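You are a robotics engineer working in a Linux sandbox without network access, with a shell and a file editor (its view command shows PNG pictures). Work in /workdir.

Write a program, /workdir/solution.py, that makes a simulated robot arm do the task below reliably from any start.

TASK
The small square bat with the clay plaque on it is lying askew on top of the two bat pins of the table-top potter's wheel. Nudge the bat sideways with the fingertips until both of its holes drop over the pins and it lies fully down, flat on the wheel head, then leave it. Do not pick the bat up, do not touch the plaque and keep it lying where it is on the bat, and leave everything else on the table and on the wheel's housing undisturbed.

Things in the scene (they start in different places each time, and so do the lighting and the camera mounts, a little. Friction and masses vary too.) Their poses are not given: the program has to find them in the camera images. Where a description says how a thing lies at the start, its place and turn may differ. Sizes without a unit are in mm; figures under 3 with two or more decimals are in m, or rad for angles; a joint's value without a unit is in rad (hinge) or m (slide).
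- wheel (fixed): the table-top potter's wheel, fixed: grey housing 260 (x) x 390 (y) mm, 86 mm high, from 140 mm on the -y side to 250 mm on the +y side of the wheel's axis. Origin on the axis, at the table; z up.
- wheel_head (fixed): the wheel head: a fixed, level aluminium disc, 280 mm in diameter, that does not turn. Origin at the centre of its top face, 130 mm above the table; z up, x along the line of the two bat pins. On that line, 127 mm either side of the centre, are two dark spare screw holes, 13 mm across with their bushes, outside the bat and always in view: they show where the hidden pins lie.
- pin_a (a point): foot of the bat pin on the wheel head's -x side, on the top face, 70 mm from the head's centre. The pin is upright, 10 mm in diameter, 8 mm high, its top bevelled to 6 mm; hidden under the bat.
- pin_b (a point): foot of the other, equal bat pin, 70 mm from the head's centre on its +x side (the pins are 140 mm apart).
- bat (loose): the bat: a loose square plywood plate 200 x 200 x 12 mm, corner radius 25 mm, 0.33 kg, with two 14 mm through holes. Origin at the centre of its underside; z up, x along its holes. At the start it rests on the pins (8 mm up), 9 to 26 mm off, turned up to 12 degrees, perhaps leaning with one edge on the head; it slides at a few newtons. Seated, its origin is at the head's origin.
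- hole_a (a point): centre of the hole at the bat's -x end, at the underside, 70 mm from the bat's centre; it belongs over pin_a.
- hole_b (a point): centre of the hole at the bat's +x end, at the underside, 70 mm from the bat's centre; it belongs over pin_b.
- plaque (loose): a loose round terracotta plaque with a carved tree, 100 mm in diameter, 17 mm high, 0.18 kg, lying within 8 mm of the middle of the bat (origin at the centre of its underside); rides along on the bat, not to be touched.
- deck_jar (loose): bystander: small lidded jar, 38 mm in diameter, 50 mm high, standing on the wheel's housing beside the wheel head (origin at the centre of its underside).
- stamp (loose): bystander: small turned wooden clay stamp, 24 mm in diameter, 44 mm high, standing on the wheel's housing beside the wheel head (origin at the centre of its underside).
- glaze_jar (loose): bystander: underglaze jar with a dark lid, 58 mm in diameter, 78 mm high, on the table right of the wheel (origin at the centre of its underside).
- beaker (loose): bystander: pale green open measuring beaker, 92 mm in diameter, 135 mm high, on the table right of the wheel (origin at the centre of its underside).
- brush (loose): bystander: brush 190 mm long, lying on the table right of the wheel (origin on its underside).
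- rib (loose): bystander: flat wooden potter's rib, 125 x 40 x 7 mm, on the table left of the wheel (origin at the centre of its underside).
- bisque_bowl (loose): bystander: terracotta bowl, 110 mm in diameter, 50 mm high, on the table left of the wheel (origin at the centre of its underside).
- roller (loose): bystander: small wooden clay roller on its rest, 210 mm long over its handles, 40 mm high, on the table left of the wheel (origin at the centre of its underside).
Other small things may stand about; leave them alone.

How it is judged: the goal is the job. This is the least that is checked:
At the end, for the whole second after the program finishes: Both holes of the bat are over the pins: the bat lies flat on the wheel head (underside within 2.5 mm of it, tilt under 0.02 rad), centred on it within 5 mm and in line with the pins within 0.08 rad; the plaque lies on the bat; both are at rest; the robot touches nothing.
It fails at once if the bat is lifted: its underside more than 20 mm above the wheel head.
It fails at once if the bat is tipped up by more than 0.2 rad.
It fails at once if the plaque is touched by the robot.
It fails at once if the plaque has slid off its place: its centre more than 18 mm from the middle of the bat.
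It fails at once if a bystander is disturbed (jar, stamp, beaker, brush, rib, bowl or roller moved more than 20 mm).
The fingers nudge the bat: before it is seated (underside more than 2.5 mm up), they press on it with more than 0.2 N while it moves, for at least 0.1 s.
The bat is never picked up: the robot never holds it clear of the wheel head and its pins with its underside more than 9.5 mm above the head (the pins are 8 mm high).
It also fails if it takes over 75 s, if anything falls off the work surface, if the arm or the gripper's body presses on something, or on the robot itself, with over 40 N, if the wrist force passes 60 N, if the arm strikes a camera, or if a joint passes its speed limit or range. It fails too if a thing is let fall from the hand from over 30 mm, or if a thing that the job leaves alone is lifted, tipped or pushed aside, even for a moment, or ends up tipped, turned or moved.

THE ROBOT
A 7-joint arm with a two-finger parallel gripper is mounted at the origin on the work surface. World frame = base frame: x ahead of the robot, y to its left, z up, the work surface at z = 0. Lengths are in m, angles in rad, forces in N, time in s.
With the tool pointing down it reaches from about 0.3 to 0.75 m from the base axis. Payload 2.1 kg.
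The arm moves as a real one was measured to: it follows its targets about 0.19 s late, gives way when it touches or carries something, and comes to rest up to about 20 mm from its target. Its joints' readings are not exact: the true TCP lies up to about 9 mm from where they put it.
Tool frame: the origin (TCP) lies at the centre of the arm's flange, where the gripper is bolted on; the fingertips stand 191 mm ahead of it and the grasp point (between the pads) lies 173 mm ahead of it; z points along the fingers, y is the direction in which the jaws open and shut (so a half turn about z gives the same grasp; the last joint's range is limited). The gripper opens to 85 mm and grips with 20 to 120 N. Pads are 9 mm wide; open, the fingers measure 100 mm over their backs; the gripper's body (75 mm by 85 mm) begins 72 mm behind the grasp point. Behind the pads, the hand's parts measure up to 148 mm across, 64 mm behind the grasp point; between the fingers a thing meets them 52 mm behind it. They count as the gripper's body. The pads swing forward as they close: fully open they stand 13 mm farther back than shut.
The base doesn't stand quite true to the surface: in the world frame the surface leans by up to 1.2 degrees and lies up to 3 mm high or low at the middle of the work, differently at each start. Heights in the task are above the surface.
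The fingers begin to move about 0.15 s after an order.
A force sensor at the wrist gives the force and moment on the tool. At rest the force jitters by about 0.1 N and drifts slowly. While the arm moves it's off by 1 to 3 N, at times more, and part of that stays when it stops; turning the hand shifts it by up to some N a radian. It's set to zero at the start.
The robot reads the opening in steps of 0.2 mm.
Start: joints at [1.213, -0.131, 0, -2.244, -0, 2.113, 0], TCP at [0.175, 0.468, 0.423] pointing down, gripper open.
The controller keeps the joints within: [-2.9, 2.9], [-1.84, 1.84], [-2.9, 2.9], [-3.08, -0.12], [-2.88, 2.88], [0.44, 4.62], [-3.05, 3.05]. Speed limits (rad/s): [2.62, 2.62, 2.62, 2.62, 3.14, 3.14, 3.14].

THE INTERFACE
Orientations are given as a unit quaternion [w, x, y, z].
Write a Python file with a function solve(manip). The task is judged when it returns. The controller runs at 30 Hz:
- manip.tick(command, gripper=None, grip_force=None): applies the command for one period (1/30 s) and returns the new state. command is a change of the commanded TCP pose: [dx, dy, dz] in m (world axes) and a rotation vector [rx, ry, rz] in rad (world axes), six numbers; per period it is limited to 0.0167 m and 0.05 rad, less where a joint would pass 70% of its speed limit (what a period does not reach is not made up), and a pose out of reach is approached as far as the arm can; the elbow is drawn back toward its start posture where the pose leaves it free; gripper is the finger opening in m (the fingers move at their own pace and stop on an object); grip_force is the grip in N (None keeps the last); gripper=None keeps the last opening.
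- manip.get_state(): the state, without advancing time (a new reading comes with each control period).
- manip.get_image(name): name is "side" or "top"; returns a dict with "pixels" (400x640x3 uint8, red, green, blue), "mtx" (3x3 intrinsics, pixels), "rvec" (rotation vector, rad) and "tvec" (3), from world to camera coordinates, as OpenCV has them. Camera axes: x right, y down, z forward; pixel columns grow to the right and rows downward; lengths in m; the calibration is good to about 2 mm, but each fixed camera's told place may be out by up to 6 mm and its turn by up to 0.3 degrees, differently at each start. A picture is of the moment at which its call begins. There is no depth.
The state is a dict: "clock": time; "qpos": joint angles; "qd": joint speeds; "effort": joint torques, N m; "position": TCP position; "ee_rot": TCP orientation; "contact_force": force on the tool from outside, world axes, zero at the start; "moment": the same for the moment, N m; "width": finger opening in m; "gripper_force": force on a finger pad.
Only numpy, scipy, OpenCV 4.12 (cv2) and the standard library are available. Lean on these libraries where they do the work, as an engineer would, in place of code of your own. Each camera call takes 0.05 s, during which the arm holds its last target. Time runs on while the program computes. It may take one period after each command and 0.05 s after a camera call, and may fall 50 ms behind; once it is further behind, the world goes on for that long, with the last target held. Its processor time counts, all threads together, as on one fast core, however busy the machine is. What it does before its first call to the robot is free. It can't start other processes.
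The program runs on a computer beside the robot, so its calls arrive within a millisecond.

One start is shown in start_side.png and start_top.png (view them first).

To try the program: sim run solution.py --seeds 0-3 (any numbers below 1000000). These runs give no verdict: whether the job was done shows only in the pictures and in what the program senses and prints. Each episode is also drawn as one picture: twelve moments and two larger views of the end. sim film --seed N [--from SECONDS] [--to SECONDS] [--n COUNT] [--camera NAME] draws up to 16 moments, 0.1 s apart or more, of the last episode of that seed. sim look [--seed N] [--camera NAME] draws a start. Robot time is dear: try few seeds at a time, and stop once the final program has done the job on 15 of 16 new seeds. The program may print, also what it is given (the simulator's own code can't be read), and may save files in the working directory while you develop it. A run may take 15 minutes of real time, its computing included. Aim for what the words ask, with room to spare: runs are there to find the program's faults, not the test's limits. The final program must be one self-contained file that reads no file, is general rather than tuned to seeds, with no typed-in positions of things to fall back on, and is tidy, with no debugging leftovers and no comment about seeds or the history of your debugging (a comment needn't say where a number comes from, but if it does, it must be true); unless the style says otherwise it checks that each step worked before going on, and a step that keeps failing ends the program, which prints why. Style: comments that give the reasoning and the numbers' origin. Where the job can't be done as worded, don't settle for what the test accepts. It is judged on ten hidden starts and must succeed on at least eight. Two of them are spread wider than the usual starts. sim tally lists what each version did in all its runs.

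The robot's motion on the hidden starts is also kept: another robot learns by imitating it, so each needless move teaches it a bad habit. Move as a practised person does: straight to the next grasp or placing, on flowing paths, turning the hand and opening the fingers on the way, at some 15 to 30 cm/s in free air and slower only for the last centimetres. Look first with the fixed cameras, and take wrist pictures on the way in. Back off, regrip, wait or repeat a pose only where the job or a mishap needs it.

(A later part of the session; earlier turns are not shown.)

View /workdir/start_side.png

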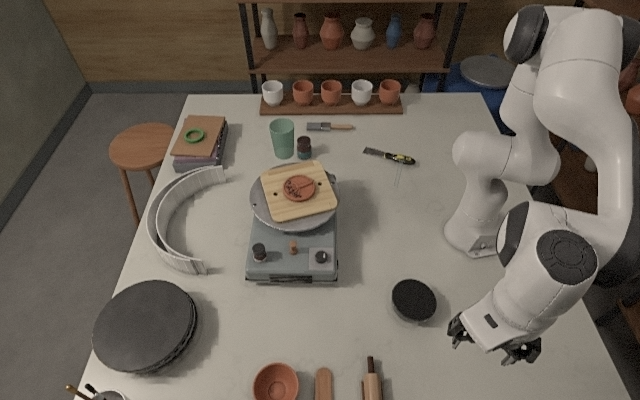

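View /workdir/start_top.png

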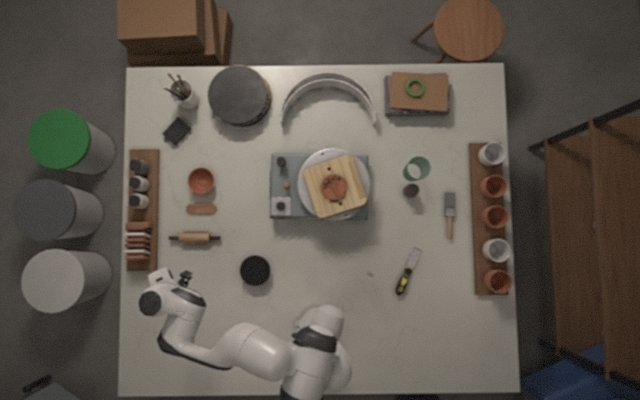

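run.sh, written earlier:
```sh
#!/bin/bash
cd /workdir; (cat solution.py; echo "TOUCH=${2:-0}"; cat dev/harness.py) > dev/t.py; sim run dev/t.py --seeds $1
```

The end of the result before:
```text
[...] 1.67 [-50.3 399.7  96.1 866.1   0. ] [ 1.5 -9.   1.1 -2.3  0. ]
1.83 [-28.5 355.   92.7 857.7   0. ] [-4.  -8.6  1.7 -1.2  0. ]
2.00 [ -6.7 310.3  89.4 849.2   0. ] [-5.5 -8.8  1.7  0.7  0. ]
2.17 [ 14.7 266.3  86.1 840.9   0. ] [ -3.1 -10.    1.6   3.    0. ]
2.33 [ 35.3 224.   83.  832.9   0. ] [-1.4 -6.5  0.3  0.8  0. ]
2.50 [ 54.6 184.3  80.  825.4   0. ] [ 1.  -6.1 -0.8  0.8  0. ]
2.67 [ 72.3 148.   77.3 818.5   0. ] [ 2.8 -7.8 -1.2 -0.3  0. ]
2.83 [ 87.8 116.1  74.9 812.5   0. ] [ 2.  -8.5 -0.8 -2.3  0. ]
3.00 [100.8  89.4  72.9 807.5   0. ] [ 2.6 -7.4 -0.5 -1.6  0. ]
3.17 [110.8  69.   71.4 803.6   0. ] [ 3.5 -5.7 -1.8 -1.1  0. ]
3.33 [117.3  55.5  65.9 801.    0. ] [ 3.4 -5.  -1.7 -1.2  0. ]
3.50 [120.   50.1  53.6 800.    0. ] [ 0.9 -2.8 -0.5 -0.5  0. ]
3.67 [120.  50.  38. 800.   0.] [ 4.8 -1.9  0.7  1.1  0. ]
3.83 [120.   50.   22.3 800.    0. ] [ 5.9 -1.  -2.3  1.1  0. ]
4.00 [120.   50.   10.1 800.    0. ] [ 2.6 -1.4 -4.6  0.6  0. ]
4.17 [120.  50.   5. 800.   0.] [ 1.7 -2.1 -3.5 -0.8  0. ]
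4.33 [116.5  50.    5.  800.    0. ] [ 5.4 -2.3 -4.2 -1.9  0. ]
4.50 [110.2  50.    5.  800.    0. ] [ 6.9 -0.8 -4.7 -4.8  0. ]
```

```bash
cd /workdir; python3 - <<'E'
s=open('solution.py').read()
a=s.index('class Arm:');b=s.index('    def __init__(self, manip, scene):')
s=s[:a]+'''class Arm:
    """Holds the point between the fingertips to a wanted pose (x, y, z, yaw, lean) on the head.

    The arm trails its target on springs, and joint friction leaves it some 6 mm short: too much
    for a 12 mm edge. So the target is set ahead by what damping and friction will take, and a
    gentle PI loop removes the rest. With the arm's delay, much higher gains make it swing.
    """

    # Fitted to the arm's joint torques over a logged move: springs and dampers on the joints
    # and on the flange's pose, the joints' friction (N m), and the delay of a command.
    JOINT_SPRING = np.diag([40.0, 30, 50, 25, 35, 25, 10])
    JOINT_DAMPER = np.diag([4.0, 6, 5, 5, 3, 2, 1])
    TOOL_SPRING = np.diag([400.0, 400, 400, 15, 15, 15])
    TOOL_DAMPER = np.diag([37.0, 37, 37, 2, 2, 2])
    FRICTION = np.array([1.0, 1.15, 0.75, 0.9, 0.8, 0.45, 0.52])
    DELAY = 0.1
    GAIN, INTEGRAL = 0.5, 2.0
    FF, EPS, BACK = 0.8, 0.015, 2.0

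'''+s[b:]
a=s.index('    def step(self, pose, ahead):');b=s.index('        shift = tip + fix[:3]')
s=s[:a]+'''    def lead(self, velocity):
        """How far ahead (shift and turn) the target must be to drive the tips at a velocity."""
        origins, axes = joints(self.state["qpos"])
        flange, tip = (np.c_[np.cross(axes, point - origins), axes].T for point in (
            self.state["position"], self.state["position"] + tool_rotation(self.state).apply(TIP)))
        speeds = np.linalg.pinv(tip) @ velocity
        torque = ((self.JOINT_DAMPER + flange.T @ self.TOOL_DAMPER @ flange) @ speeds
                  + self.FF * self.FRICTION * np.tanh(speeds / self.EPS))
        return tip @ np.linalg.solve(self.JOINT_SPRING + flange.T @ self.TOOL_SPRING @ flange, torque)

    def step(self, pose, ahead, velocity):
        """One period of following: pose is wanted now; ahead and velocity after the delay."""
        dt = min(self.elapsed(), 0.15)
        state = self.state = self.manip.get_state()
        self.pose, self.clock = pose, state["clock"]
        self.offset += (self.sighted - self.offset) * min(dt / 0.15, 1)
        tip, rotation = self.in_world(pose)
        tool = tool_rotation(state)
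        error = np.r_[tip - state["position"] - tool.apply(TIP), (rotation * tool.inv()).as_rotvec()]
        bound = np.repeat([0.004, 0.02], 3)   # so that a fast move doesn't wind it up
        self.wound = np.clip(self.wound + self.INTEGRAL * dt * np.clip(error, -bound, bound),
                             -6 * bound, 6 * bound)
        tip, rotation = self.in_world(ahead)
        motion = np.r_[turn(*self.scene.head[3:]) @ velocity[:3],
                       velocity[3] * UP - velocity[4] * rotation.apply([0, 1, 0])]
        fix = self.lead(motion + self.BACK * error) + self.GAIN * error + self.wound
        rotation = Rotation.from_rotvec(fix[3:]) * rotation
'''+s[b:]
s=s.replace("self.step(path(t), path(t + self.LAG))","ahead = path(t + self.DELAY)\n            self.step(path(t), ahead, (path(t + self.DELAY + 0.03) - ahead) / 0.03)")
s=s.replace("start, [], Arm.LAG","start, [], Arm.DELAY").replace("arm.step(pose, pose + arm.LAG * velocity)","arm.step(pose, pose + arm.DELAY * velocity, velocity)")
s=s.replace('''def tool_rotation(state):''','''def joints(q):
    """A point on each joint's axis, and the axis, from this type of arm's link lengths."""
    offsets = (0, 0, 0, 0.0825, -0.0825, 0, 0.088)
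    twists = np.array([0, -1, 1, 1, -1, 1, 1]) * np.pi / 2
    lengths = (0.333, 0, 0.316, 0, 0.384, 0, 0)
    point, frame, points, axes = np.zeros(3), np.eye(3), [], []
    for offset, twist, length, angle in zip(offsets, twists, lengths, q):
        point = point + offset * frame[:, 0]
        frame = frame @ turn(angle, twist)
        point = point + length * frame[:, 2]
        points.append(point)
        axes.append(frame[:, 2])
    return np.array(points), np.array(axes)


def tool_rotation(state):''')
s=s.replace('''    # The elbow, from the lengths of this type of arm: 333 mm up, 316 mm on, 82.5 mm aside.
    elbow = 0.333 * UP + Rotation.from_euler("ZYZ", q[:3]).apply([0.0825, 0, 0.316])
''','''    elbow = joints(q)[0][3]
''')
open('solution.py','w').write(s)
E
cat > dev/armtest.py <<'E'
import sys,pickle;sys.path[:0]=['.','dev']
from solution import *
import armsim
np.set_printoptions(precision=1,suppress=True,linewidth=200)
class S: 
    head=np.array([.53,-.1,.13,.3,0,0])
    def head_points(s,p):return place(s.head,p)
def trial(z):
    (Arm.GAIN,Arm.INTEGRAL,Arm.FF,Arm.EPS,Arm.BACK,Arm.DELAY),seed=z
    g=np.random.default_rng(seed);al=g.uniform(0,6.28);n=np.array([np.cos(al),np.sin(al),0,0,0]);b=.13*n+[0,0,.005,(al+.5)%np.pi-1,0]
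    sc=S();sc.head=np.array([g.uniform(.48,.6),g.uniform(-.15,.15),.13,0,0,0])
    m=armsim.Sim(fr=Arm.FRICTION*g.uniform(.8,1.2,7),bias=g.normal(0,.2,7)*[1,1,1,1,.3,.3,.1]);a=Arm(m,sc);p=Path(a.pose,[(raised(b,TRAVEL_Z),.2,0),(b,.065,.35)]);E=[];U=[]
    for t in a.follow(p):
        if p(t)[2]<.03:E.append(a.measured()-p(t+1/30))
    v=np.zeros(5);E2=[]
    for c in range(10):
        w=-n*.03 if c<2 else (-n+[-.4*n[1],.4*n[0],0,4,0])*(.025 if c<5 else .01)
        for _ in range(4):
            pose=a.pose+v*min(a.elapsed(),.15);v+=.4*(w-v);a.step(pose,pose+a.DELAY*v,v);E2.append(a.measured()-pose-v/30)
        m.get_image(0);m.get_image(0)
    f=lambda E:[np.hypot(E[:,0],E[:,1]).max(),E[:,2].min(),E[:,2].max(),np.hypot(E[-12:,0],E[-12:,1]).mean()]
    return np.r_[f(np.array(E))[:3],f(np.array(E2))]*1e3
from multiprocessing import Pool
with Pool(4) as P:
  for c in eval(sys.argv[1]):
    r=np.array(P.map(trial,[(c,s) for s in range(12)]));print(c,r.mean(0),abs(r).max(0))
E
export OMP_NUM_THREADS=1 OPENBLAS_NUM_THREADS=1; python3 dev/armtest.py "[(.5,2,0,.015,0,.1),(.5,2,.8,.015,0,.1),(.5,2,.8,.015,2,.1),(.3,1.5,.8,.015,2,.1),(.3,1.5,1,.015,1,.1),(.5,1.5,1,.015,1,.1),(.3,1,1,.03,2,.1),(.5,1.5,.9,.03,1.5,.08),(.5,1.5,.9,.03,1.5,.12),(.7,2,.9,.03,1,.1),(.2,1,.9,.01,1,.1)]"
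```

```text
(0.5, 2, 0, 0.015, 0, 0.1) [ 3.6 -2.5  1.6  5.4 -2.8  0.6  0.6] [5.2 3.1 2.6 7.6 4.1 1.9 1.2]
(0.5, 2, 0.8, 0.015, 0, 0.1) [ 2.  -2.4 -1.1  3.4 -2.5  1.3  0.7] [2.9 2.8 1.8 6.  3.1 1.9 2. ]
(0.5, 2, 0.8, 0.015, 2, 0.1) [ 2.1 -1.9 -1.2  3.5 -1.9  1.2  0.7] [3.1 2.4 1.6 6.3 2.3 2.  1.5]
(0.3, 1.5, 0.8, 0.015, 2, 0.1) [ 1.9 -2.4 -0.8  3.4 -2.3  0.9  0.7] [2.6 2.7 1.5 6.  2.8 1.7 1.3]
(0.3, 1.5, 1, 0.015, 1, 0.1) [ 2.  -2.8 -1.2  3.1 -2.8  1.6  0.6] [2.9 3.2 1.9 5.9 3.2 2.4 1.7]
(0.5, 1.5, 1, 0.015, 1, 0.1) [ 2.  -2.4 -1.4  3.2 -2.4  1.5  0.7] [3.  2.8 1.8 6.1 2.7 2.3 1.5]
(0.3, 1, 1, 0.03, 2, 0.1) [ 2.  -2.2 -1.1  3.3 -2.2  1.1  0.9] [2.8 2.6 1.7 5.7 2.6 1.9 1.8]
(0.5, 1.5, 0.9, 0.03, 1.5, 0.08) [ 3.  -2.8 -0.8  4.  -2.8  0.9  0.8] [4.1 3.3 1.4 6.2 3.3 1.7 1.2]
(0.5, 1.5, 0.9, 0.03, 1.5, 0.12) [ 2.7 -1.6 -0.8  3.2 -1.2  1.5  0.8] [3.7 2.2 1.3 5.8 1.5 2.3 1.5]
(0.7, 2, 0.9, 0.03, 1, 0.1) [ 2.3 -1.8 -0.9  3.5 -1.7  1.4  0.8] [3.4 2.3 1.4 6.2 2.2 2.3 1.7]
(0.2, 1, 0.9, 0.01, 1, 0.1) [ 1.5 -3.1 -0.5  3.3 -3.   0.9  0.6] [2.4 3.6 1.2 5.6 3.6 1.5 1.4]
```

```bash
cd /workdir; sed -i 's/    DELAY = 0.1$/    DELAY = 0.115/; s/GAIN, INTEGRAL = 0.5, 2.0/GAIN, INTEGRAL = 0.5, 1.5/; s/FF, EPS, BACK = 0.8, 0.015, 2.0/FF, EPS, BACK = 0.8, 0.02, 1.5/' solution.py; dev/run.sh 0-2 1
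```

```text
seed 0: ran (16.29 s, 0.56 s of it while the program computed)
  peaks (forces smoothed over 0.04 s; joint_speed as a share of its limit): {'wrist_N': 4.72, 'joint_speed': 0.33}
  printed:
    nudge 1: both holes dropped; holes 0.5 and 0.7 mm from their pins, bat 1.6 mm up, tilt 0.010 rad
    the bat is seated
    head [ 529.2 -119.7  130.  1129.5    9.     3. ] bat0 [  14.2   16.     8.1 -198.1  -58.6   -1.2] sighted [ 0.6  1.3 -2.5] t 7.7
    touch z 2.9, gap 0.4, bat -1.3 n world [-0.9  0.4  0. ]
    data/r_53_-12.pkl
seed 1: ran (27.54 s, 0.17 s of it while the program computed)
  peaks (forces smoothed over 0.04 s; joint_speed as a share of its limit): {'wrist_N': 7.92, 'joint_speed': 0.38}
  printed:
    nudge 1: too slow; holes 9.1 and 6.1 mm from their pins, bat 8.9 mm up, tilt 0.073 rad
    nudge 2: both holes dropped; holes 2.5 and 2.3 mm from their pins, bat 2.6 mm up, tilt 0.008 rad
    the bat is seated
    head [ 506.4  -41.9  128.6 2849.6   -1.1    9.6] bat0 [-13.6  17.3   8.   13.8 -64.3  -1.1] sighted [-4.   1.3 -3.2] t 19.3
    touch z 2.9, gap 10.7, bat -2.5 n world [ 1.  -0.3  0. ]
    data/r_51_-4.pkl
seed 2: stopped at 32.12 s: the program stopped with an error, or used up its computing time (32.12 s, 0.12 s of it while the program computed)
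  peaks (forces smoothed over 0.04 s; joint_speed as a share of its limit): {'wrist_N': 10.24, 'joint_speed': 0.41}
  printed:
    Traceback (most recent call last):
      File "/workdir/dev/t.py", line 884, in solve
        pickle.dump(dict(L=r.L,I=r.I,TR=TR,head=sc.head,bat0=G['bat0'],sighted=arm.sighted,touch=touch),open(name,'wb'))
        ~~~~~~~~~~~^^^^^^^^^^^^^^^^^^^^^^^^^^^^^^^^^^^^^^^^^^^^^^^^^^^^^^^^^^^^^^^^^^^^^^^^^^^^^^^^^^^^^^^^^^^^^^^^^^^^^
    OSError: [Errno 27] File too large
    nudge 1: blocked; holes 19.1 and 10.9 mm from their pins, bat 7.8 mm up, tilt 0.069 rad
    nudge 2: too slow; holes 7.6 and 9.0 mm from their pins, bat 8.6 mm up, tilt 0.003 rad
    nudge 3: the bat can't be steered from here; holes 7.8 and 7.8 mm from their pins, bat 8.1 mm up, tilt 0.076 rad
    nudge 4: both holes dropped; holes 2.0 and 2.2 mm from their pins, bat 1.1 mm up, tilt 0.001 rad
    the bat is seated
    head [ 531.5 -101.9  130.7 3277.9    8.    -4.5] bat0 [  11.     5.6    8.1 -138.6  -68.5   -1. ] sighted [ 4.3  5.5 -1.4] t 24.7
    touch z 1.9, gap 2.8, bat -1.4 n world [-0.1  1.   0. ]
    data/r_53_-10.pkl
seed 0 drawn, picture: /workdir/pics/film_13_0.png
seed 1 drawn, picture: /workdir/pics/film_13_1.png
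seed 2 drawn, picture: /workdir/pics/film_13_2.png
3 run
```

```bash
cd /workdir; cat > dev/show.py <<'E'
import sys,pickle;sys.path.insert(0,'.')
from solution import *
np.set_printoptions(precision=1,suppress=True,linewidth=220)
d=pickle.load(open(sys.argv[1],'rb'));T=np.array([l['clock'] for l in d['L']])
for t,b,h,f,r,tag,ct,_ in d['TR']:
    l=d['L'][np.argmin(abs(T-t))];tips=fingertips(h);e,n=nearest_edge(b,tips);c=(np.linalg.norm(holes(b)-PINS,axis=1)<.005)&(hole_heights(b)<.005)
    m,pv,sh,sw=[a[0] for a in best_moves(b,tips[None],c)]
    print('%.2f'%t,tag[:4],'holes',((holes(b)-PINS)*1e3).ravel(),'h',hole_heights(b)*1e3,'tx%4.0f'%(b[4]*1e3),'hand',h[:4]*1e3,'err',(h-l['pose'])[:3]*1e3,'gap',(np.sum((tips-e)*n,1)-TIP_R)*1e3,'F',f,'m%.2f'%m,'ab'[int(pv[0]>0)],'sw%.0f'%(sw*1e3),'%.0fms'%(ct*1e3))
E
python3 dev/show.py data/r_53_-12.pkl; python3 dev/show.py data/r_51_-4.pkl; ls -la data
```

View /workdir/pics/film_13_1.png

```text
4.36 push holes [15.7 30.2 12.9  2.2] h [7.8 8.2] tx -60 hand [107.5  94.5   3.7 892.1] err [ 1.2  0.8 -1.3] gap [11.7 11.7] F [-5.1 -0.2  0.1] m0.16 b sw201 316ms
4.59 push holes [15.6 30.  12.9  2.7] h [7.8 8.4] tx -64 hand [ 98.2  89.8   3.8 888. ] err [-2.8 -0.4 -1.2] gap [3.9 5.1] F [-4.8 -0.9 -0.4] m0.16 b sw197 233ms
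4.83 push holes [14.4 30.  11.5  2. ] h [7.8 8.5] tx -63 hand [ 92.5  86.5   4.3 889. ] err [-2.8  0.1 -0.7] gap [-0.1  1.4] F [-5.2 -0.3 -0.7] m0.16 b sw201 87ms
5.06 push holes [14.4 30.  11.5  1.8] h [7.9 8.5] tx -66 hand [ 91.7  84.8   5.3 894.5] err [1.3 0.7 0.3] gap [-0.6 -0.5] F [-5.   0.3 -0.8] m0.16 b sw203 197ms
5.29 push holes [10.  29.   7.2  1.4] h [ 7.9 10.4] tx -64 hand [ 85.8  82.5   5.2 941.7] err [ 1.  -1.4  0.2] gap [-0.6 -4.5] F [-4.8 -0.1 -0. ] m0.15 b sw198 107ms
5.53 push holes [ 3.  27.8  0.5  1.7] h [8.1 3.2] tx   1 hand [ 77.8  83.1   4.7 980.9] err [-1.1 -0.5 -0.3] gap [-0.4 -5.5] F [-5.6 -0.7  0.2] m0.17 b sw188 122ms
5.76 push holes [ 0.6 23.1 -1.2  0.7] h [8.4 2.8] tx   5 hand [  74.1   84.1    5.  1038.1] err [ 1.  1. -0.] gap [-0.1 -5. ] F [-6.1 -0.7  0.2] m0.17 b sw161 100ms
5.99 push holes [-0.8 12.7 -1.5 -0.7] h [8.5 2.1] tx  -1 hand [  67.7   83.6    4.9 1111.2] err [ 0.3  0.6 -0.1] gap [-0.7 -4.7] F [-6.  -0.1  0.3] m0.17 b sw95 117ms
6.22 push holes [-1.2  3.2 -1.3 -0.7] h [6.9 0.8] tx  14 hand [  60.9   83.8    5.  1186.3] err [-1.2  0.4 -0. ] gap [-1.8 -4.6] F [-7.2 -2.7 -0.1] m0.18 b sw28 100ms
6.46 push holes [-0.5  0.4 -0.5 -0.6] h [2.9 1. ] tx  10 hand [  58.5   83.3    5.1 1226.5] err [-0.1 -0.1  0.1] gap [-2.8 -5.9] F [-7.  -1.8 -0.2] m0.18 b sw7 238ms
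7.59 with holes [-0.5  0.2 -0.5 -0.5] h [1.9 1.4] tx  10 hand [  73.5   92.3   78.1 1227.8] err [ 0.9 -0.4  8.1] gap [12.3  3.2] F [-7.  -2.7  1.6] m0.20 b sw5 301ms
13.82 touc holes [-0.6 -1.  -0.6 -1.6] h [0.1 1.2] tx   9 hand [   0.2   99.     7.8 1573.9] err [ 0.2  2.  -0.1] gap [-4.3 -5. ] F [-11.1  -3.6   2.5] m-0.08 a sw4 60ms
4.97 push holes [-13.5  16.4 -13.6  18.1] h [8.  8.1] tx -63 hand [ -96.   101.6    3.1 -850.1] err [-0.8 -0.3 -1.9] gap [11.5 10.5] F [1.8 2.1 0.2] m0.14 a sw-12 284ms
5.21 push holes [-11.5  14.5 -11.5  14.6] h [7.6 7.5] tx -62 hand [ -92.4   96.8    4.8 -846.5] err [-1.8 -0.7 -0.2] gap [10.5  7.9] F [ 2.5  1.7 -0.5] m0.15 a sw15 118ms
5.44 push holes [-7.6 10.7 -7.6  7.8] h [7.8 8.1] tx -68 hand [ -85.8   92.1    4.7 -850.1] err [-0.1 -0.7 -0.3] gap [9.  7.4] F [ 2.4  1.4 -0.4] m0.16 a sw20 263ms
5.67 push holes [-5.7  7.6 -5.7  2.9] h [8.2 9. ] tx -66 hand [ -81.8   88.7    5.1 -849.7] err [ 1.  -1.2  0.1] gap [7.6 7.6] F [ 1.9  2.1 -0.2] m0.14 a sw25 103ms
5.91 push holes [-5.4  7.1 -5.4  2.5] h [8.5 9.6] tx -72 hand [ -81.7   90.     4.4 -853.7] err [ 2.1 -0.9 -0.6] gap [7.9 9.1] F [ 1.3  3.3 -0.5] m0.12 a sw25 139ms
6.14 push holes [-5.5  7.2 -5.6  2.5] h [8.5 9.5] tx -69 hand [ -84.2   91.6    6.3 -855.8] err [ 0.5 -0.1  1.3] gap [10.5 10.5] F [1.8 2.9 0.2] m0.11 a sw25 88ms
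6.38 push holes [-5.5  7.2 -5.5  2.4] h [8.4 9.5] tx -72 hand [ -84.    89.8    5.8 -845.8] err [ 0.5 -1.7  0.8] gap [9.9 9.1] F [ 1.3  3.4 -0.2] m0.12 a sw25 133ms
6.61 push holes [-5.5  7.2 -5.5  2.7] h [8.4 9.4] tx -71 hand [ -83.8   89.8    5.4 -852.6] err [ 0.4 -1.4  0.4] gap [9.8 8.9] F [ 1.8  3.  -0.3] m0.14 a sw20 86ms
6.84 push holes [-5.3  7.3 -5.4  2.4] h [8.4 9.7] tx -70 hand [ -83.6   91.6    4.9 -850.4] err [ 0.6  0.3 -0.1] gap [10.  10.7] F [ 1.6  3.  -0.2] m0.12 a sw26 166ms
7.08 push holes [-5.5  7.3 -5.5  2.7] h [8.3 9.5] tx -72 hand [ -83.4   90.     4.4 -850.3] err [ 0.9 -1.3 -0.6] gap [9.4 9.1] F [1.9 3.  0.4] m0.13 a sw25 98ms
7.31 push holes [-5.5  7.3 -5.6  2.8] h [8.3 9.4] tx -71 hand [ -83.3   91.4    4.1 -851.5] err [ 1.  -0.  -0.9] gap [ 9.3 10.3] F [1.7 2.9 0.3] m0.13 a sw24 132ms
7.54 push holes [-5.4  7.2 -5.5  2.4] h [8.4 9.6] tx -71 hand [ -83.6   91.     3.8 -851.5] err [ 0.7 -0.3 -1.2] gap [ 9.7 10.1] F [1.5 2.8 0.1] m0.11 a sw26 104ms
7.78 push holes [-5.4  7.3 -5.5  2.4] h [8.5 9.6] tx -70 hand [ -83.6   90.9    3.6 -851.4] err [ 0.8 -0.4 -1.4] gap [ 9.8 10. ] F [1.8 2.9 0.3] m0.11 a sw26 150ms
8.01 push holes [-5.5  7.1 -5.6  2.4] h [8.5 9.5] tx -71 hand [ -83.9   91.1    3.4 -852. ] err [ 0.5 -0.2 -1.6] gap [ 9.9 10.3] F [1.6 3.  0.2] m0.10 a sw25 75ms
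8.24 push holes [-5.4  7.3 -5.5  2.3] h [8.4 9.7] tx -70 hand [ -84.1   91.5    3.8 -852.1] err [ 0.2  0.1 -1.2] gap [10.4 10.5] F [1.6 3.1 0. ] m0.11 a sw27 80ms
8.47 push holes [-5.3  7.1 -5.4  2.5] h [8.3 9.9] tx -72 hand [ -84.2   90.7    4.2 -851.6] err [ 0.1 -0.6 -0.8] gap [10.4  9.9] F [ 1.8  2.9 -0.2] m0.12 a sw25 96ms
8.71 push holes [-5.5  7.4 -5.5  2.5] h [8.3 9.3] tx -69 hand [ -84.2   91.6    4.1 -853. ] err [ 0.1  0.2 -0.9] gap [10.4 10.4] F [ 1.7  2.7 -0. ] m0.12 a sw26 128ms
8.94 push holes [-5.4  7.3 -5.5  2.6] h [8.3 9.6] tx -70 hand [ -84.2   90.7    4.3 -851.9] err [ 0.1 -0.6 -0.7] gap [10.4  9.7] F [1.4 2.9 0. ] m0.13 a sw25 85ms
9.18 push holes [-5.5  7.3 -5.6  2.7] h [8.4 9.3] tx -70 hand [ -84.3   91.5    4.5 -852.7] err [ 0.1  0.1 -0.5] gap [10.3 10.4] F [1.9 2.8 0.1] m0.12 a sw24 88ms
9.41 push holes [-5.4  7.3 -5.5  2.6] h [8.3 9.5] tx -72 hand [ -84.2   91.1    4.4 -852.7] err [ 0.1 -0.3 -0.6] gap [10.4 10.1] F [1.7 3.1 0.1] m0.12 a sw25 86ms
9.64 push holes [-5.4  7.2 -5.4  2.5] h [8.4 9.7] tx -72 hand [ -84.3   91.2    4.7 -852.5] err [ 0.  -0.2 -0.3] gap [10.5 10.2] F [ 1.8  2.9 -0. ] m0.12 a sw25 107ms
9.88 push holes [-5.4  7.2 -5.5  2.4] h [8.5 9.7] tx -71 hand [ -84.3   91.2    4.7 -852.7] err [-0.  -0.2 -0.3] gap [10.6 10.3] F [1.8 3.  0.2] m0.11 a sw26 98ms
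10.11 push holes [-5.4  7.1 -5.5  2.5] h [8.3 9.8] tx -73 hand [ -84.3   91.3    4.7 -853.2] err [-0.  -0.  -0.3] gap [10.5 10.4] F [1.5 3.  0.3] m0.12 a sw25 106ms
10.34 push holes [-5.4  7.3 -5.5  2.5] h [8.4 9.7] tx -70 hand [ -84.4   91.1    4.9 -853.1] err [-0.1 -0.2 -0.1] gap [10.6 10.1] F [ 2.   2.9 -0. ] m0.12 a sw25 103ms
10.57 push holes [-5.5  7.2 -5.6  2.4] h [8.5 9.5] tx -71 hand [ -84.4   91.4    4.8 -852.9] err [-0.1  0.1 -0.2] gap [10.5 10.5] F [1.7 2.9 0. ] m0.11 a sw26 91ms
10.81 push holes [-5.4  7.3 -5.5  2.6] h [8.4 9.4] tx -72 hand [ -84.4   91.     4.8 -853.1] err [-0.  -0.3 -0.2] gap [10.6  9.9] F [ 1.7  2.9 -0.1] m0.12 a sw26 70ms
11.04 push holes [-5.4  7.1 -5.5  2.7] h [8.5 9.5] tx -72 hand [ -84.4   91.4    4.9 -852.7] err [-0.1  0.1 -0.1] gap [10.5 10.5] F [ 1.8  2.8 -0. ] m0.14 a sw20 151ms
11.28 push holes [-5.4  7.3 -5.5  2.6] h [8.4 9.5] tx -71 hand [ -84.4   91.3    5.  -853.3] err [-0.1 -0.  -0. ] gap [10.7 10.3] F [ 1.8  3.  -0.1] m0.12 a sw25 70ms
11.51 push holes [-5.4  7.3 -5.5  2.6] h [8.4 9.5] tx -71 hand [ -84.4   91.2    5.  -853.6] err [-0.1 -0.1 -0. ] gap [10.7 10.1] F [ 2.1  2.7 -0.2] m0.12 a sw25 91ms
11.74 push holes [-5.5  7.3 -5.5  2.5] h [8.4 9.6] tx -72 hand [ -84.5   91.3    5.  -853.8] err [-0.1 -0.1 -0. ] gap [10.7 10.2] F [2.1 2.8 0. ] m0.12 a sw25 98ms
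11.97 push holes [-5.4  7.1 -5.5  2.7] h [8.4 9.3] tx -72 hand [ -84.5   91.4    5.  -852.7] err [-0.1  0.1 -0. ] gap [10.6 10.5] F [ 1.8  2.6 -0.1] m0.14 a sw20 78ms
13.11 with holes [-5.5  7.2 -5.6  2.6] h [8.3 9.4] tx -72 hand [ -97.6  101.4   78.  -847.1] err [-1.  -1.8  8. ] gap [23.8 20.2] F [1.5 3.6 2.2] m0.07 a sw25 58ms
17.64 push holes [-5.4  7.3 -5.5  2.6] h [8.3 9.6] tx -71 hand [  -98.6    84.7     4.6 -3666.1] err [-1.9  1.8 -0.4] gap [12.4 12.6] F [-7.1  2.4  0.1] m0.16 b sw34 79ms
17.88 push holes [-3.3  5.6 -3.4  1. ] h [7.9 7.4] tx -64 hand [  -94.8    77.1     4.8 -3665.7] err [-2.4 -1.2 -0.2] gap [ 6.5 10.6] F [-5.9  1.   0.1] m0.16 a sw29 88ms
18.11 push holes [ 2.2 -1.3  2.2 -0.7] h [2.2 3.4] tx  -4 hand [  -87.6    72.4     5.3 -3669.3] err [ 0.2 -0.9  0.3] gap [8.6 7.9] F [-6.5  2.8  0.1] m0.06 a sw-4 110ms
19.24 with holes [ 2.1 -1.3  2.1 -0.9] h [2.1 3. ] tx  -4 hand [ -101.1    84.     78.3 -3668.6] err [-1.9 -0.8  8.3] gap [20.5 21.3] F [-6.9  3.   1.8] m0.10 a sw-3 86ms
25.07 touc holes [ 2.5 -0.5  2.5 -0.8] h [2. 3.] tx  -4 hand [ -108.2     1.6     8.5 -3139.3] err [-2.4  1.6  0.5] gap [5.9 5.5] F [-2.4 -0.9 -1. ] m0.09 a sw2 109ms
total 209332
drwxr-xr-x 2 agent agent     4096 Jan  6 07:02 .
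drwxr-xr-x 5 agent agent     4096 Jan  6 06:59 ..
-rw-r--r-- 1 agent agent 37253710 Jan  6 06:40 e1.pkl
-rw-r--r-- 1 agent agent 62009758 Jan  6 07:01 r_51_-4.pkl
-rw-r--r-- 1 agent agent 67108864 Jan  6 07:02 r_53_-10.pkl
-rw-r--r-- 1 agent agent 23358131 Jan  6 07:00 r_53_-12.pkl
-rw-r--r-- 1 agent agent  3073907 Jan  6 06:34 s0.pkl
-rw-r--r-- 1 agent agent  3073907 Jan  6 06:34 s1.pkl
-rw-r--r-- 1 agent agent  3073907 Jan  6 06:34 s2.pkl
-rw-r--r-- 1 agent agent  3073907 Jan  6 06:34 s3.pkl
-rw-r--r-- 1 agent agent  3073907 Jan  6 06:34 s4.pkl
-rw-r--r-- 1 agent agent  3073907 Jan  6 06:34 s5.pkl
-rw-r--r-- 1 agent agent  3073907 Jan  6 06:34 s6.pkl
-rw-r--r-- 1 agent agent  3073907 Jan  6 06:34 s7.pkl
```

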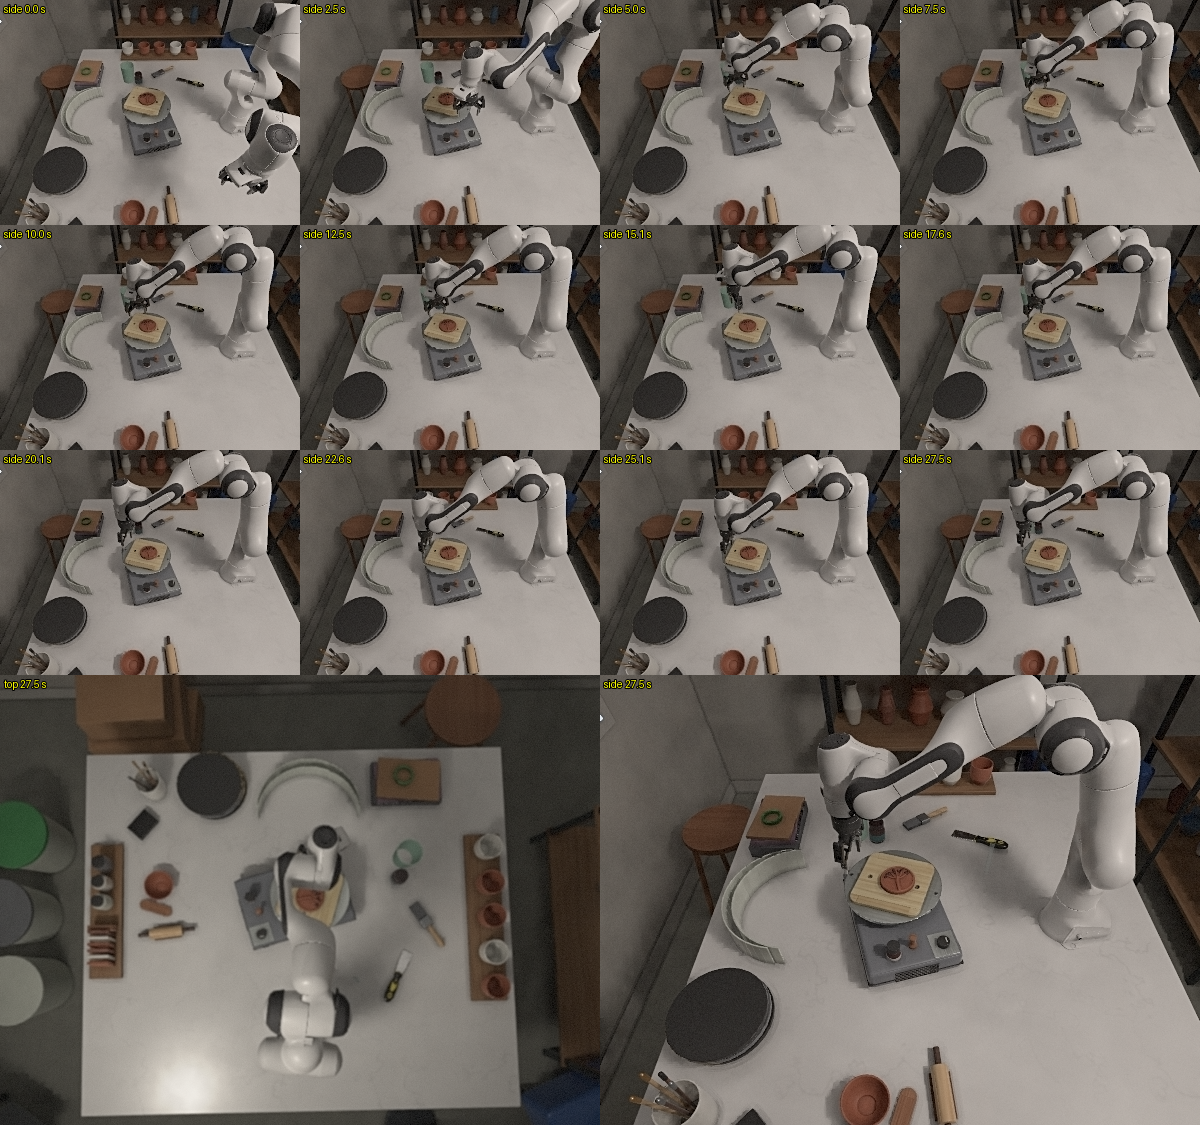

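```bash
cd /workdir; rm data/r_53_-10.pkl; python3 - <<'E'
s=open('dev/psim.py').read()
s=s.replace("off=g.normal(0,.002,2)","off=OFF0").replace("b0=w.b.copy();","b0=w.b.copy();OFF0=spin(g.normal(0,OFF),g.uniform(0,6.3));")
s=s.replace("i=sc.argmax()","nn=nearest_edge(b,P)[1];sc-=CORNER*(1-np.sum(nn[:,0]*nn[:,1],1));i=sc.argmax()")
s=s.replace("out*.008","out*.02").replace("for _ in range(20):\n            h1=hand-np.r_[out*.0004,0];w.step(fingers(hand)+off,fingers(h1)+off);hand=h1","bb=w.b.copy()\n        for _ in range(100):\n            if np.linalg.norm((w.b-bb)*[1,1,.1])>.002:break\n            h1=hand-np.r_[out*.0004,0];w.step(fingers(hand)+off,fingers(h1)+off);hand=h1")
s=s.replace("MU=(.5,1.1)","OFF=[.002,.002];CORNER=0;MU=(.5,1.1)")
open('dev/psim.py','w').write(s)
E
export OMP_NUM_THREADS=1 OPENBLAS_NUM_THREADS=1; for o in "[.0015,.0015]" "[.005,.0025]"; do for c in 0 .06 .15 1; do python3 dev/psim.py "OFF=$o" CORNER=$c; done; done
```

```bash
cd /workdir; cat > dev/a4.py <<'E'
import sys,pickle;sys.path.insert(0,'.')
from solution import *
class M:
    def __init__(s,I):s.I=I;s.k=-1
    def get_image(s,n):s.k+=1;return s.I[s.k][2]
tiles=[]
for f,js in (('data/r_53_-12.pkl',(5,7,27)),('data/r_51_-4.pkl',(5,69,77))):
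    d=pickle.load(open(f,'rb'));sc=Scene(M(d['I']))
    for j in js:
        n,s,im=d['I'][j];cam=sc.side;assert n=='side';R=tool_rotation(s);p=s['position']+d['sighted']
        c=cam.project(p+R.apply([0,0,.07]));h=42;k=650/(2*h);o=c-h
        t=cv2.warpAffine(im['pixels']*1.5,np.array([[k,0,-k*o[0]],[0,k,-k*o[1]]]),(650,650),flags=cv2.INTER_CUBIC).clip(0,255).astype(np.uint8)[...,::-1].copy()
        for q in [(0,0,0),(0,0,.05),(0,0,.1),(0,.046,.178),(0,-.046,.178),(0,.074,.096),(0,-.074,.096)]: cv2.circle(t,tuple(np.round((cam.project(p+R.apply(q))-o)*k).astype(int)),3,(0,0,255),-1)
        tiles.append(t)
cv2.imwrite('/tmp/z.png',cv2.vconcat([cv2.hconcat(tiles[i:i+3]) for i in range(0,6,3)]))
E
python3 dev/a4.py
```

View /tmp/z.png

```text
['OFF=[.0015,.0015]', 'CORNER=0'] [  0 228   9   3] iters 12.206140350877194
['OFF=[.0015,.0015]', 'CORNER=.06'] [  0 231   7   2] iters 12.874458874458874
['OFF=[.0015,.0015]', 'CORNER=.15'] [  0 230   9   1] iters 13.882608695652173
['OFF=[.0015,.0015]', 'CORNER=1'] [  0 226  11   2   1] iters 14.123893805309734
['OFF=[.005,.0025]', 'CORNER=0'] [  0 211  19   8   1   0   0   0   0   1] iters 13.104265402843602
['OFF=[.005,.0025]', 'CORNER=.06'] [  0 219  18   2   0   1] iters 13.100456621004566
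['OFF=[.005,.0025]', 'CORNER=.15'] [  0 224  14   0   1   1] iters 14.017857142857142
['OFF=[.005,.0025]', 'CORNER=1'] [  0 222  15   2   0   1] iters 14.09009009009009
```

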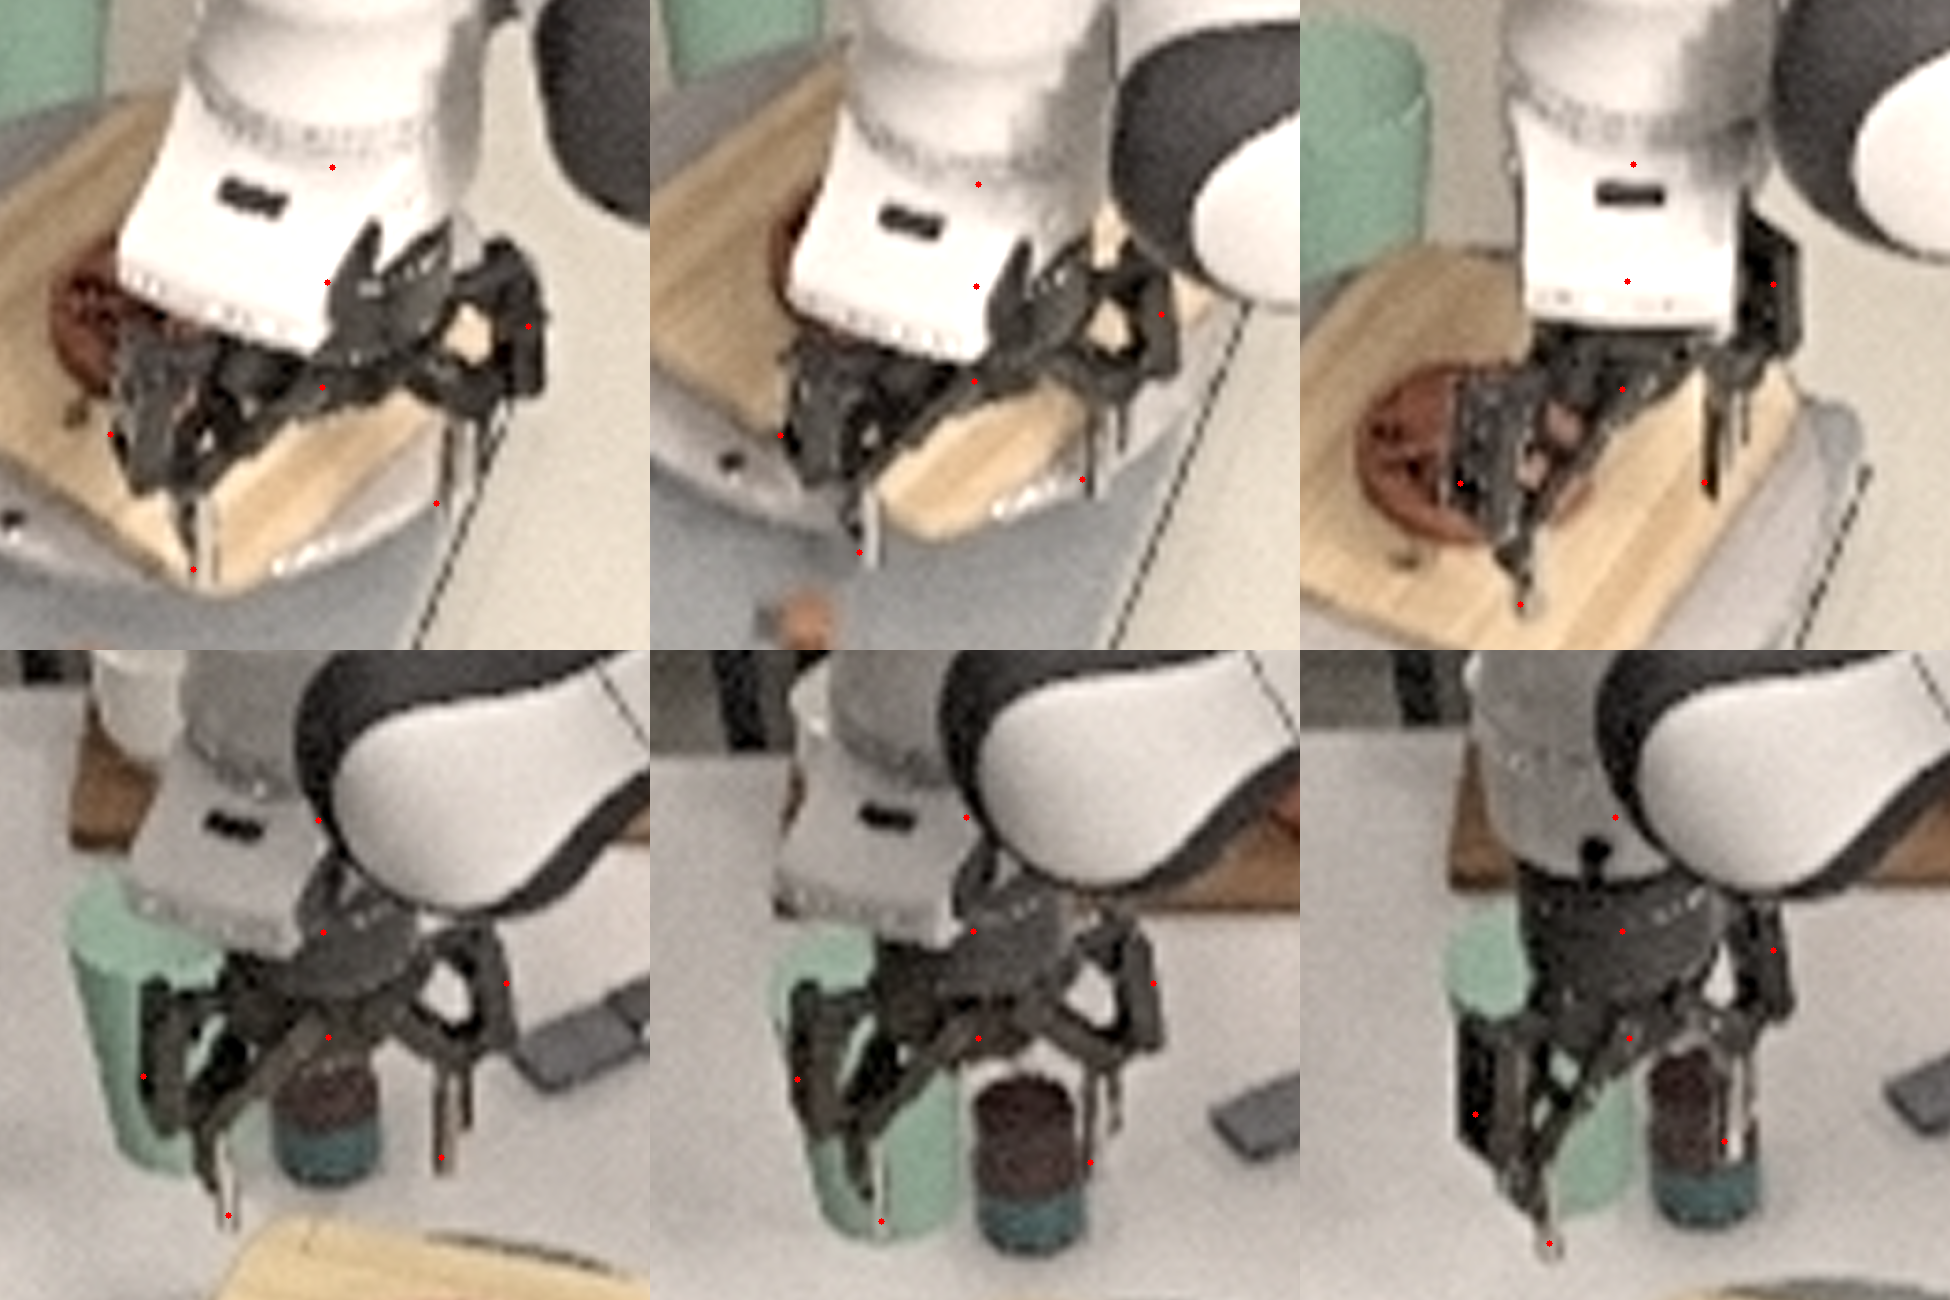

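```bash
cd /workdir; python3 - <<'E'
s=open('solution.py').read()
s=s.replace("-0.1772 + 0.0079","-0.1795 + 0.0079")
s=s.replace("STAND_OFF = 0.012   # gap to the bat while coming down: a few times the sighted hand's error","STAND_OFF = 0.020   # gap to the bat while coming down; sideways the fingertips may be 10 mm out")
s=s.replace("< PIN_H / 2 + 0.001)","< 0.0052)").replace("self.bat[2] < 0.003 and np.hypot(*self.bat[4:]) < 0.025","self.bat[2] < 0.0045 and np.hypot(*self.bat[4:]) < 0.022")
a=s.index('def choose_contact');b=s.index('    # Near either end')
s=s[:a]+'''def carried(points, pivot, shift, swing):
    return pivot + shift + spin(points - pivot, swing)


def choose_contact(scene, arm):
    """The hand pose at which the next nudge meets the bat, and the way in to it.

    The way in is a change of pose that takes the fingertips a unit of length nearer the edge.
    """
    bat = scene.bat
    tips = placings(bat)
    middles, normals = tips.mean(1), nearest_edge(bat, tips)[1]
    merit, *moves = best_moves(bat, tips, scene.caught())
    # The fingertips may land a placing further along. Astride a corner that would also bring
    # one in long before the other. Beyond the head's rim stand the bystanders.
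    merit = (np.roll(merit, 1) + merit + np.roll(merit, -1)) / 3
    merit -= 0.15 * (1 - np.sum(normals[:, 0] * normals[:, 1], axis=1))
    merit -= 3 * np.maximum(np.linalg.norm(tips, axis=2).max(1) - HEAD_R, 0)
    merit -= 0.05 * np.linalg.norm(middles - arm.pose[:2], axis=1)   # of equals, the nearer
    k = merit.argmax()

    # Come in along the push, but within 30 degrees of square to the edge.
    inward = -unit(normals[k].sum(0))
    push = carried(middles[k], *(part[k] for part in moves)) - middles[k]
    inward = spin(inward, np.clip(np.arctan2(moment(inward, push), inward @ push), -0.5, 0.5)
                  * (normals[k, 0] @ normals[k, 1]))
    inward /= np.min(-normals[k] @ inward)

    point = np.r_[middles[k], PUSH_Z]
    world = scene.head_points(point)
    bearing = np.arctan2(world[1], world[0]) - scene.head[3]
    # Half a turn gives the same fingertips. Turn little, and keep the last joint well inside
    # its 3.05 rad; with the tool pointing down that joint stands at bearing less yaw.
    across = left(tips[k, 1] - tips[k, 0])
    yaws = np.arctan2(across[1], across[0]) + np.pi * np.arange(-4, 5)
    last_joint = abs(bearing - yaws)
    yaw = yaws[np.argmin(abs(yaws - arm.pose[3]) + 0.8 * last_joint + 10 * (last_joint > 2.6))]
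'''+s[b:]
s=s.replace('''    point[:2] += 0.012 * abs(lean) * out   # leaning fingers meet the edge above their tips
    return np.r_[point, yaw, lean], np.r_[out, 0, 0, 0]''','''    point[:2] -= BAT_T * abs(lean) * inward   # leaning fingers meet the edge above their tips
    return np.r_[point, yaw, lean], np.r_[inward, 0, 0, 0]''')
s=s.replace('''        self.pose = np.r_[self.tip(), 0, 0]
        self.pose[3] = self.yaw()
''','''        self.pose, self.velocity = np.r_[self.tip(), -scene.head[3], 0], np.zeros(5)
        self.pose[3] = self.yaw()
        self.is_sighted = False
''')
s=s.replace("self.pose, self.clock = pose, state[\"clock\"]","self.pose, self.velocity, self.clock = pose, velocity, state[\"clock\"]")
s=s.replace("        self.pose = path(path.duration)\n","")
s=s.replace('''        found = min(contrasts) > 12 and misfit[0] < 4 and np.linalg.norm(offset) < 0.022
        if found:
            self.sighted = offset
        return found
''','''        if min(contrasts) > 12 and misfit[0] < 4 and np.linalg.norm(offset) < 0.022:
            self.sighted, self.is_sighted = offset, True
''').replace("each picture, so that the arm can keep moving, and returns whether the cap was found.","each picture, so that the arm can keep moving.").replace("            yield\n        offset,","            yield True\n        offset,")
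a=s.index('def approach(');b=s.index('def solve(')
s=s[:a]+'''def approach(arm, scene, beside):
    """Fly over and come down beside the bat; False if the fingers land on top of it."""
    # A mean of 0.2 m/s peaks at 0.3 m/s.
    path = Path(arm.pose, [(raised(beside, TRAVEL_Z), 0.2, 0), (beside, 0.065, 0.35)])
    descent = path.legs[1][0]
    sighting, rest = iter(()), arm.force()
    for t in arm.follow(path):
        if not next(sighting, False) and not arm.is_sighted:
            # Sight the hand late, where its error is what it will be at the bat: just before
            # it comes down, or before the cap leaves a picture.
            cap = arm.cap() + scene.head_points(path(t + 0.4)[:3]) - scene.head_points(arm.pose[:3])
            near = np.linalg.norm(arm.pose[:2]) < 0.25
            leaving = near and not all(cam.frames(cap, 14) for cam in scene.cams)
            if t < descent + 0.5 and (leaving or t > descent - 0.25):
                sighting = arm.sight()
        height = arm.tip()[2]
        if height > 0.04:
            rest = arm.force()
        elif (arm.force() - rest)[2] > 5:   # above the 3 N by which a moving arm misreads
            if height > 0.008:
                return False
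            # That was the head itself: the surest measure of the height there is.
            arm.sighted[2] -= height
            arm.offset[2] -= height
            arm.pose, arm.velocity = raised(arm.pose, 0.002), np.zeros(5)
            break
        if t > path.duration - 0.15:   # run on into the push without a halt
            break
    return True


def push(arm, scene, contact, inward):
    """Close in on the bat and steer it onto the pins; returns why the push ended."""
    rest, began = arm.force(), arm.clock
    # Until the bat is seen to stir, keep going in: the fingertips' place is not known well.
    goal, speed = contact + STAND_OFF * inward, 0.04
    still, stirred = None, False
    while arm.clock - began < 8:   # twice what a long push takes
        for _ in range(4):
            way = goal - arm.pose
            length = max(np.linalg.norm(way[:2]), abs(way[3]) * SPAN / 2, 1e-6)
            wanted = way * min(speed / length, 6)
            wanted[2] = 5 * way[2]
            pose = arm.pose + arm.velocity * min(arm.elapsed(), 0.15)
            velocity = arm.velocity + 0.4 * (wanted - arm.velocity)
            arm.step(pose, pose + arm.DELAY * velocity, velocity)
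            if np.linalg.norm(arm.force() - rest) > 10:   # sliding takes 1 to 3 N
                return "blocked" if stirred else TOO_LOW
        hand = arm.measured()
        if not scene.track(arm.state):
            return "the bat is hidden"
        bat, caught = scene.bat, scene.caught()
        if caught.all():
            return "both holes dropped"
        tips = fingertips(hand)
        edge, normals = nearest_edge(bat, tips)
        gap = np.min(np.sum((tips - edge) * normals, axis=1)) - TIP_R
        if gap < 0.003 - STAND_OFF:
            return TOO_HIGH
        if still is None:
            still = holes(bat)
        stirred = stirred or abs(holes(bat) - still).max() > 0.001

        merit, *move = (part[0] for part in best_moves(bat, tips[None], caught))
        # Slow enough at the end that the bat moves 2 mm, its play on the pins, between looks.
        remaining = np.linalg.norm(carried(tips, *move) - tips, axis=1).max()
        speed = np.clip(1.3 * remaining, 0.009, 0.022)
        if not stirred:
            speed = max(speed, min(2 * gap, 0.04))
        elif merit < (-0.03 if caught.any() else -0.45):
            return "the bat can't be steered from here"
        else:   # the hand makes the move that the bat has to make
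            goal = np.r_[carried(hand[:2], *move), contact[2], hand[3] + move[2], contact[4]]
    return "too slow"


def withdraw(arm, inward):
    """Ease off the edge first, lest the pads drag it up, then rise clear."""
    arm.pose = arm.measured()
    arm.wound[:] = 0
    beside = arm.pose - 0.012 * inward
    path = Path(arm.pose, [(beside, 0.04, 0), (raised(beside, TRAVEL_Z), 0.1, 0.2)])
    for _ in arm.follow(path):
        pass


TOO_LOW, TOO_HIGH, LANDED = "stopped by the head's rim", "passed over the bat", "landed on the bat"


def seat_bat(manip):
    scene = Scene(manip)
    arm = Arm(manip, scene)
    height, stand_off = PUSH_Z, STAND_OFF
    for count in range(1, MAX_NUDGES + 1):
        contact, inward = choose_contact(scene, arm)
        contact[2] = height
        # The last 3 mm of the descent are left to the way in, above the deck jar's top.
        if approach(arm, scene, raised(contact - stand_off * inward, height + 0.003)):
            outcome = push(arm, scene, contact, inward)
        else:
            outcome = LANDED
        withdraw(arm, inward)
        if not scene.track(arm.state):
            raise Failure("the bat is no longer to be seen")
        off = np.linalg.norm(holes(scene.bat) - PINS, axis=1)
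        print(f"nudge {count}: {outcome}; holes {1000 * off[0]:.1f} and {1000 * off[1]:.1f} mm "
              f"from their pins, bat {1000 * scene.bat[2]:.1f} mm up, "
              f"tilt {np.hypot(*scene.bat[4:]):.3f} rad")
        if scene.seated():
            return
        if arm.clock > LAST_START:
            break
        height += {TOO_LOW: 0.003, TOO_HIGH: -0.003}.get(outcome, 0)
        stand_off += 0.008 * (outcome == LANDED)
    raise Failure(f"the bat is still not down after {count} nudges")


'''+s[b:]
open('solution.py','w').write(s)
h=open('dev/harness.py').read()
h=h.replace("s.I.append((n,st,i));return i","s.I.append((n,st,i if len(s.I)<70 else None));return i").replace("withdraw(arm,np.r_[n,0,0])","withdraw(arm,-np.r_[n,0,0])")
open('dev/harness.py','w').write(h)
E
rm data/r_*; dev/run.sh 1-4 1
```

```text
seed 1: ran (22.47 s, 0.33 s of it while the program computed)
  peaks (forces smoothed over 0.04 s; joint_speed as a share of its limit): {'wrist_N': 7.56, 'joint_speed': 0.44}
  printed:
    nudge 1: the bat can't be steered from here; holes 1.0 and 14.1 mm from their pins, bat 6.8 mm up, tilt 0.045 rad
    nudge 2: both holes dropped; holes 1.6 and 1.6 mm from their pins, bat 2.6 mm up, tilt 0.014 rad
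    the bat is seated
    head [ 506.4  -41.9  128.6 2849.6   -1.1    9.6] bat0 [-13.6  17.3   8.   13.8 -64.3  -1.1] sighted [-4.2  1.2 -5.6] t 14.0
    touch z 0.6, gap 0.9, bat -1.3 n world [-1.   0.3  0. ]
    data/r_51_-4.pkl
seed 2: ran (17.73 s, 0.13 s of it while the program computed)
  peaks (forces smoothed over 0.04 s; joint_speed as a share of its limit): {'wrist_N': 9.26, 'joint_speed': 0.24}
  printed:
    nudge 1: stopped by the head's rim; holes 17.8 and 5.7 mm from their pins, bat 8.1 mm up, tilt 0.068 rad
    nudge 2: both holes dropped; holes 2.3 and 2.0 mm from their pins, bat 1.4 mm up, tilt 0.005 rad
    the bat is seated
    head [ 531.5 -101.9  130.7 3277.9    8.    -4.5] bat0 [  11.     5.6    8.1 -138.6  -68.5   -1. ] sighted [ 5.4  4.9 -0.2] t 9.6
    touch z 1.4, gap 6.9, bat -1.9 n world [-1.  -0.1  0. ]
    data/r_53_-10.pkl
seed 3: ran (18.61 s, 0.34 s of it while the program computed)
  peaks (forces smoothed over 0.04 s; joint_speed as a share of its limit): {'wrist_N': 17.21, 'joint_speed': 0.21}
  printed:
    nudge 1: stopped by the head's rim; holes 21.2 and 21.5 mm from their pins, bat 8.3 mm up, tilt 0.071 rad
    nudge 2: both holes dropped; holes 1.6 and 2.1 mm from their pins, bat 1.6 mm up, tilt 0.007 rad
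    the bat is seated
    head [ 533.7  -44.8  130.7 1082.7   -5.4  -12.2] bat0 [-16.5  14.    8.1   2.2 -70.3  -0.5] sighted [-1.5 -0.9  0.8] t 10.5
    touch z 2.7, gap 6.7, bat -0.8 n world [-0.5 -0.9  0. ]
    data/r_53_-4.pkl
seed 4: ran (17.19 s, 0.29 s of it while the program computed)
  peaks (forces smoothed over 0.04 s; joint_speed as a share of its limit): {'wrist_N': 4.96, 'joint_speed': 0.21}
  printed:
    nudge 1: both holes dropped; holes 2.8 and 1.6 mm from their pins, bat 0.6 mm up, tilt 0.011 rad
    the bat is seated
    head [662.9 -51.4 126.2 863.4  -0.1   4.5] bat0 [-16.7  -2.    8.3   0.4  81.   -1.8] sighted [-2.6 -0.8 -8.6] t 9.2
    touch z 2.7, gap 8.7, bat -1.8 n world [-0.6 -0.8  0. ]
    data/r_66_-5.pkl
seed 1 drawn, picture: /workdir/pics/film_17_1.png
seed 2 drawn, picture: /workdir/pics/film_17_2.png
seed 3 drawn, picture: /workdir/pics/film_17_3.png
seed 4 drawn, picture: /workdir/pics/film_17_4.png
4 run
```

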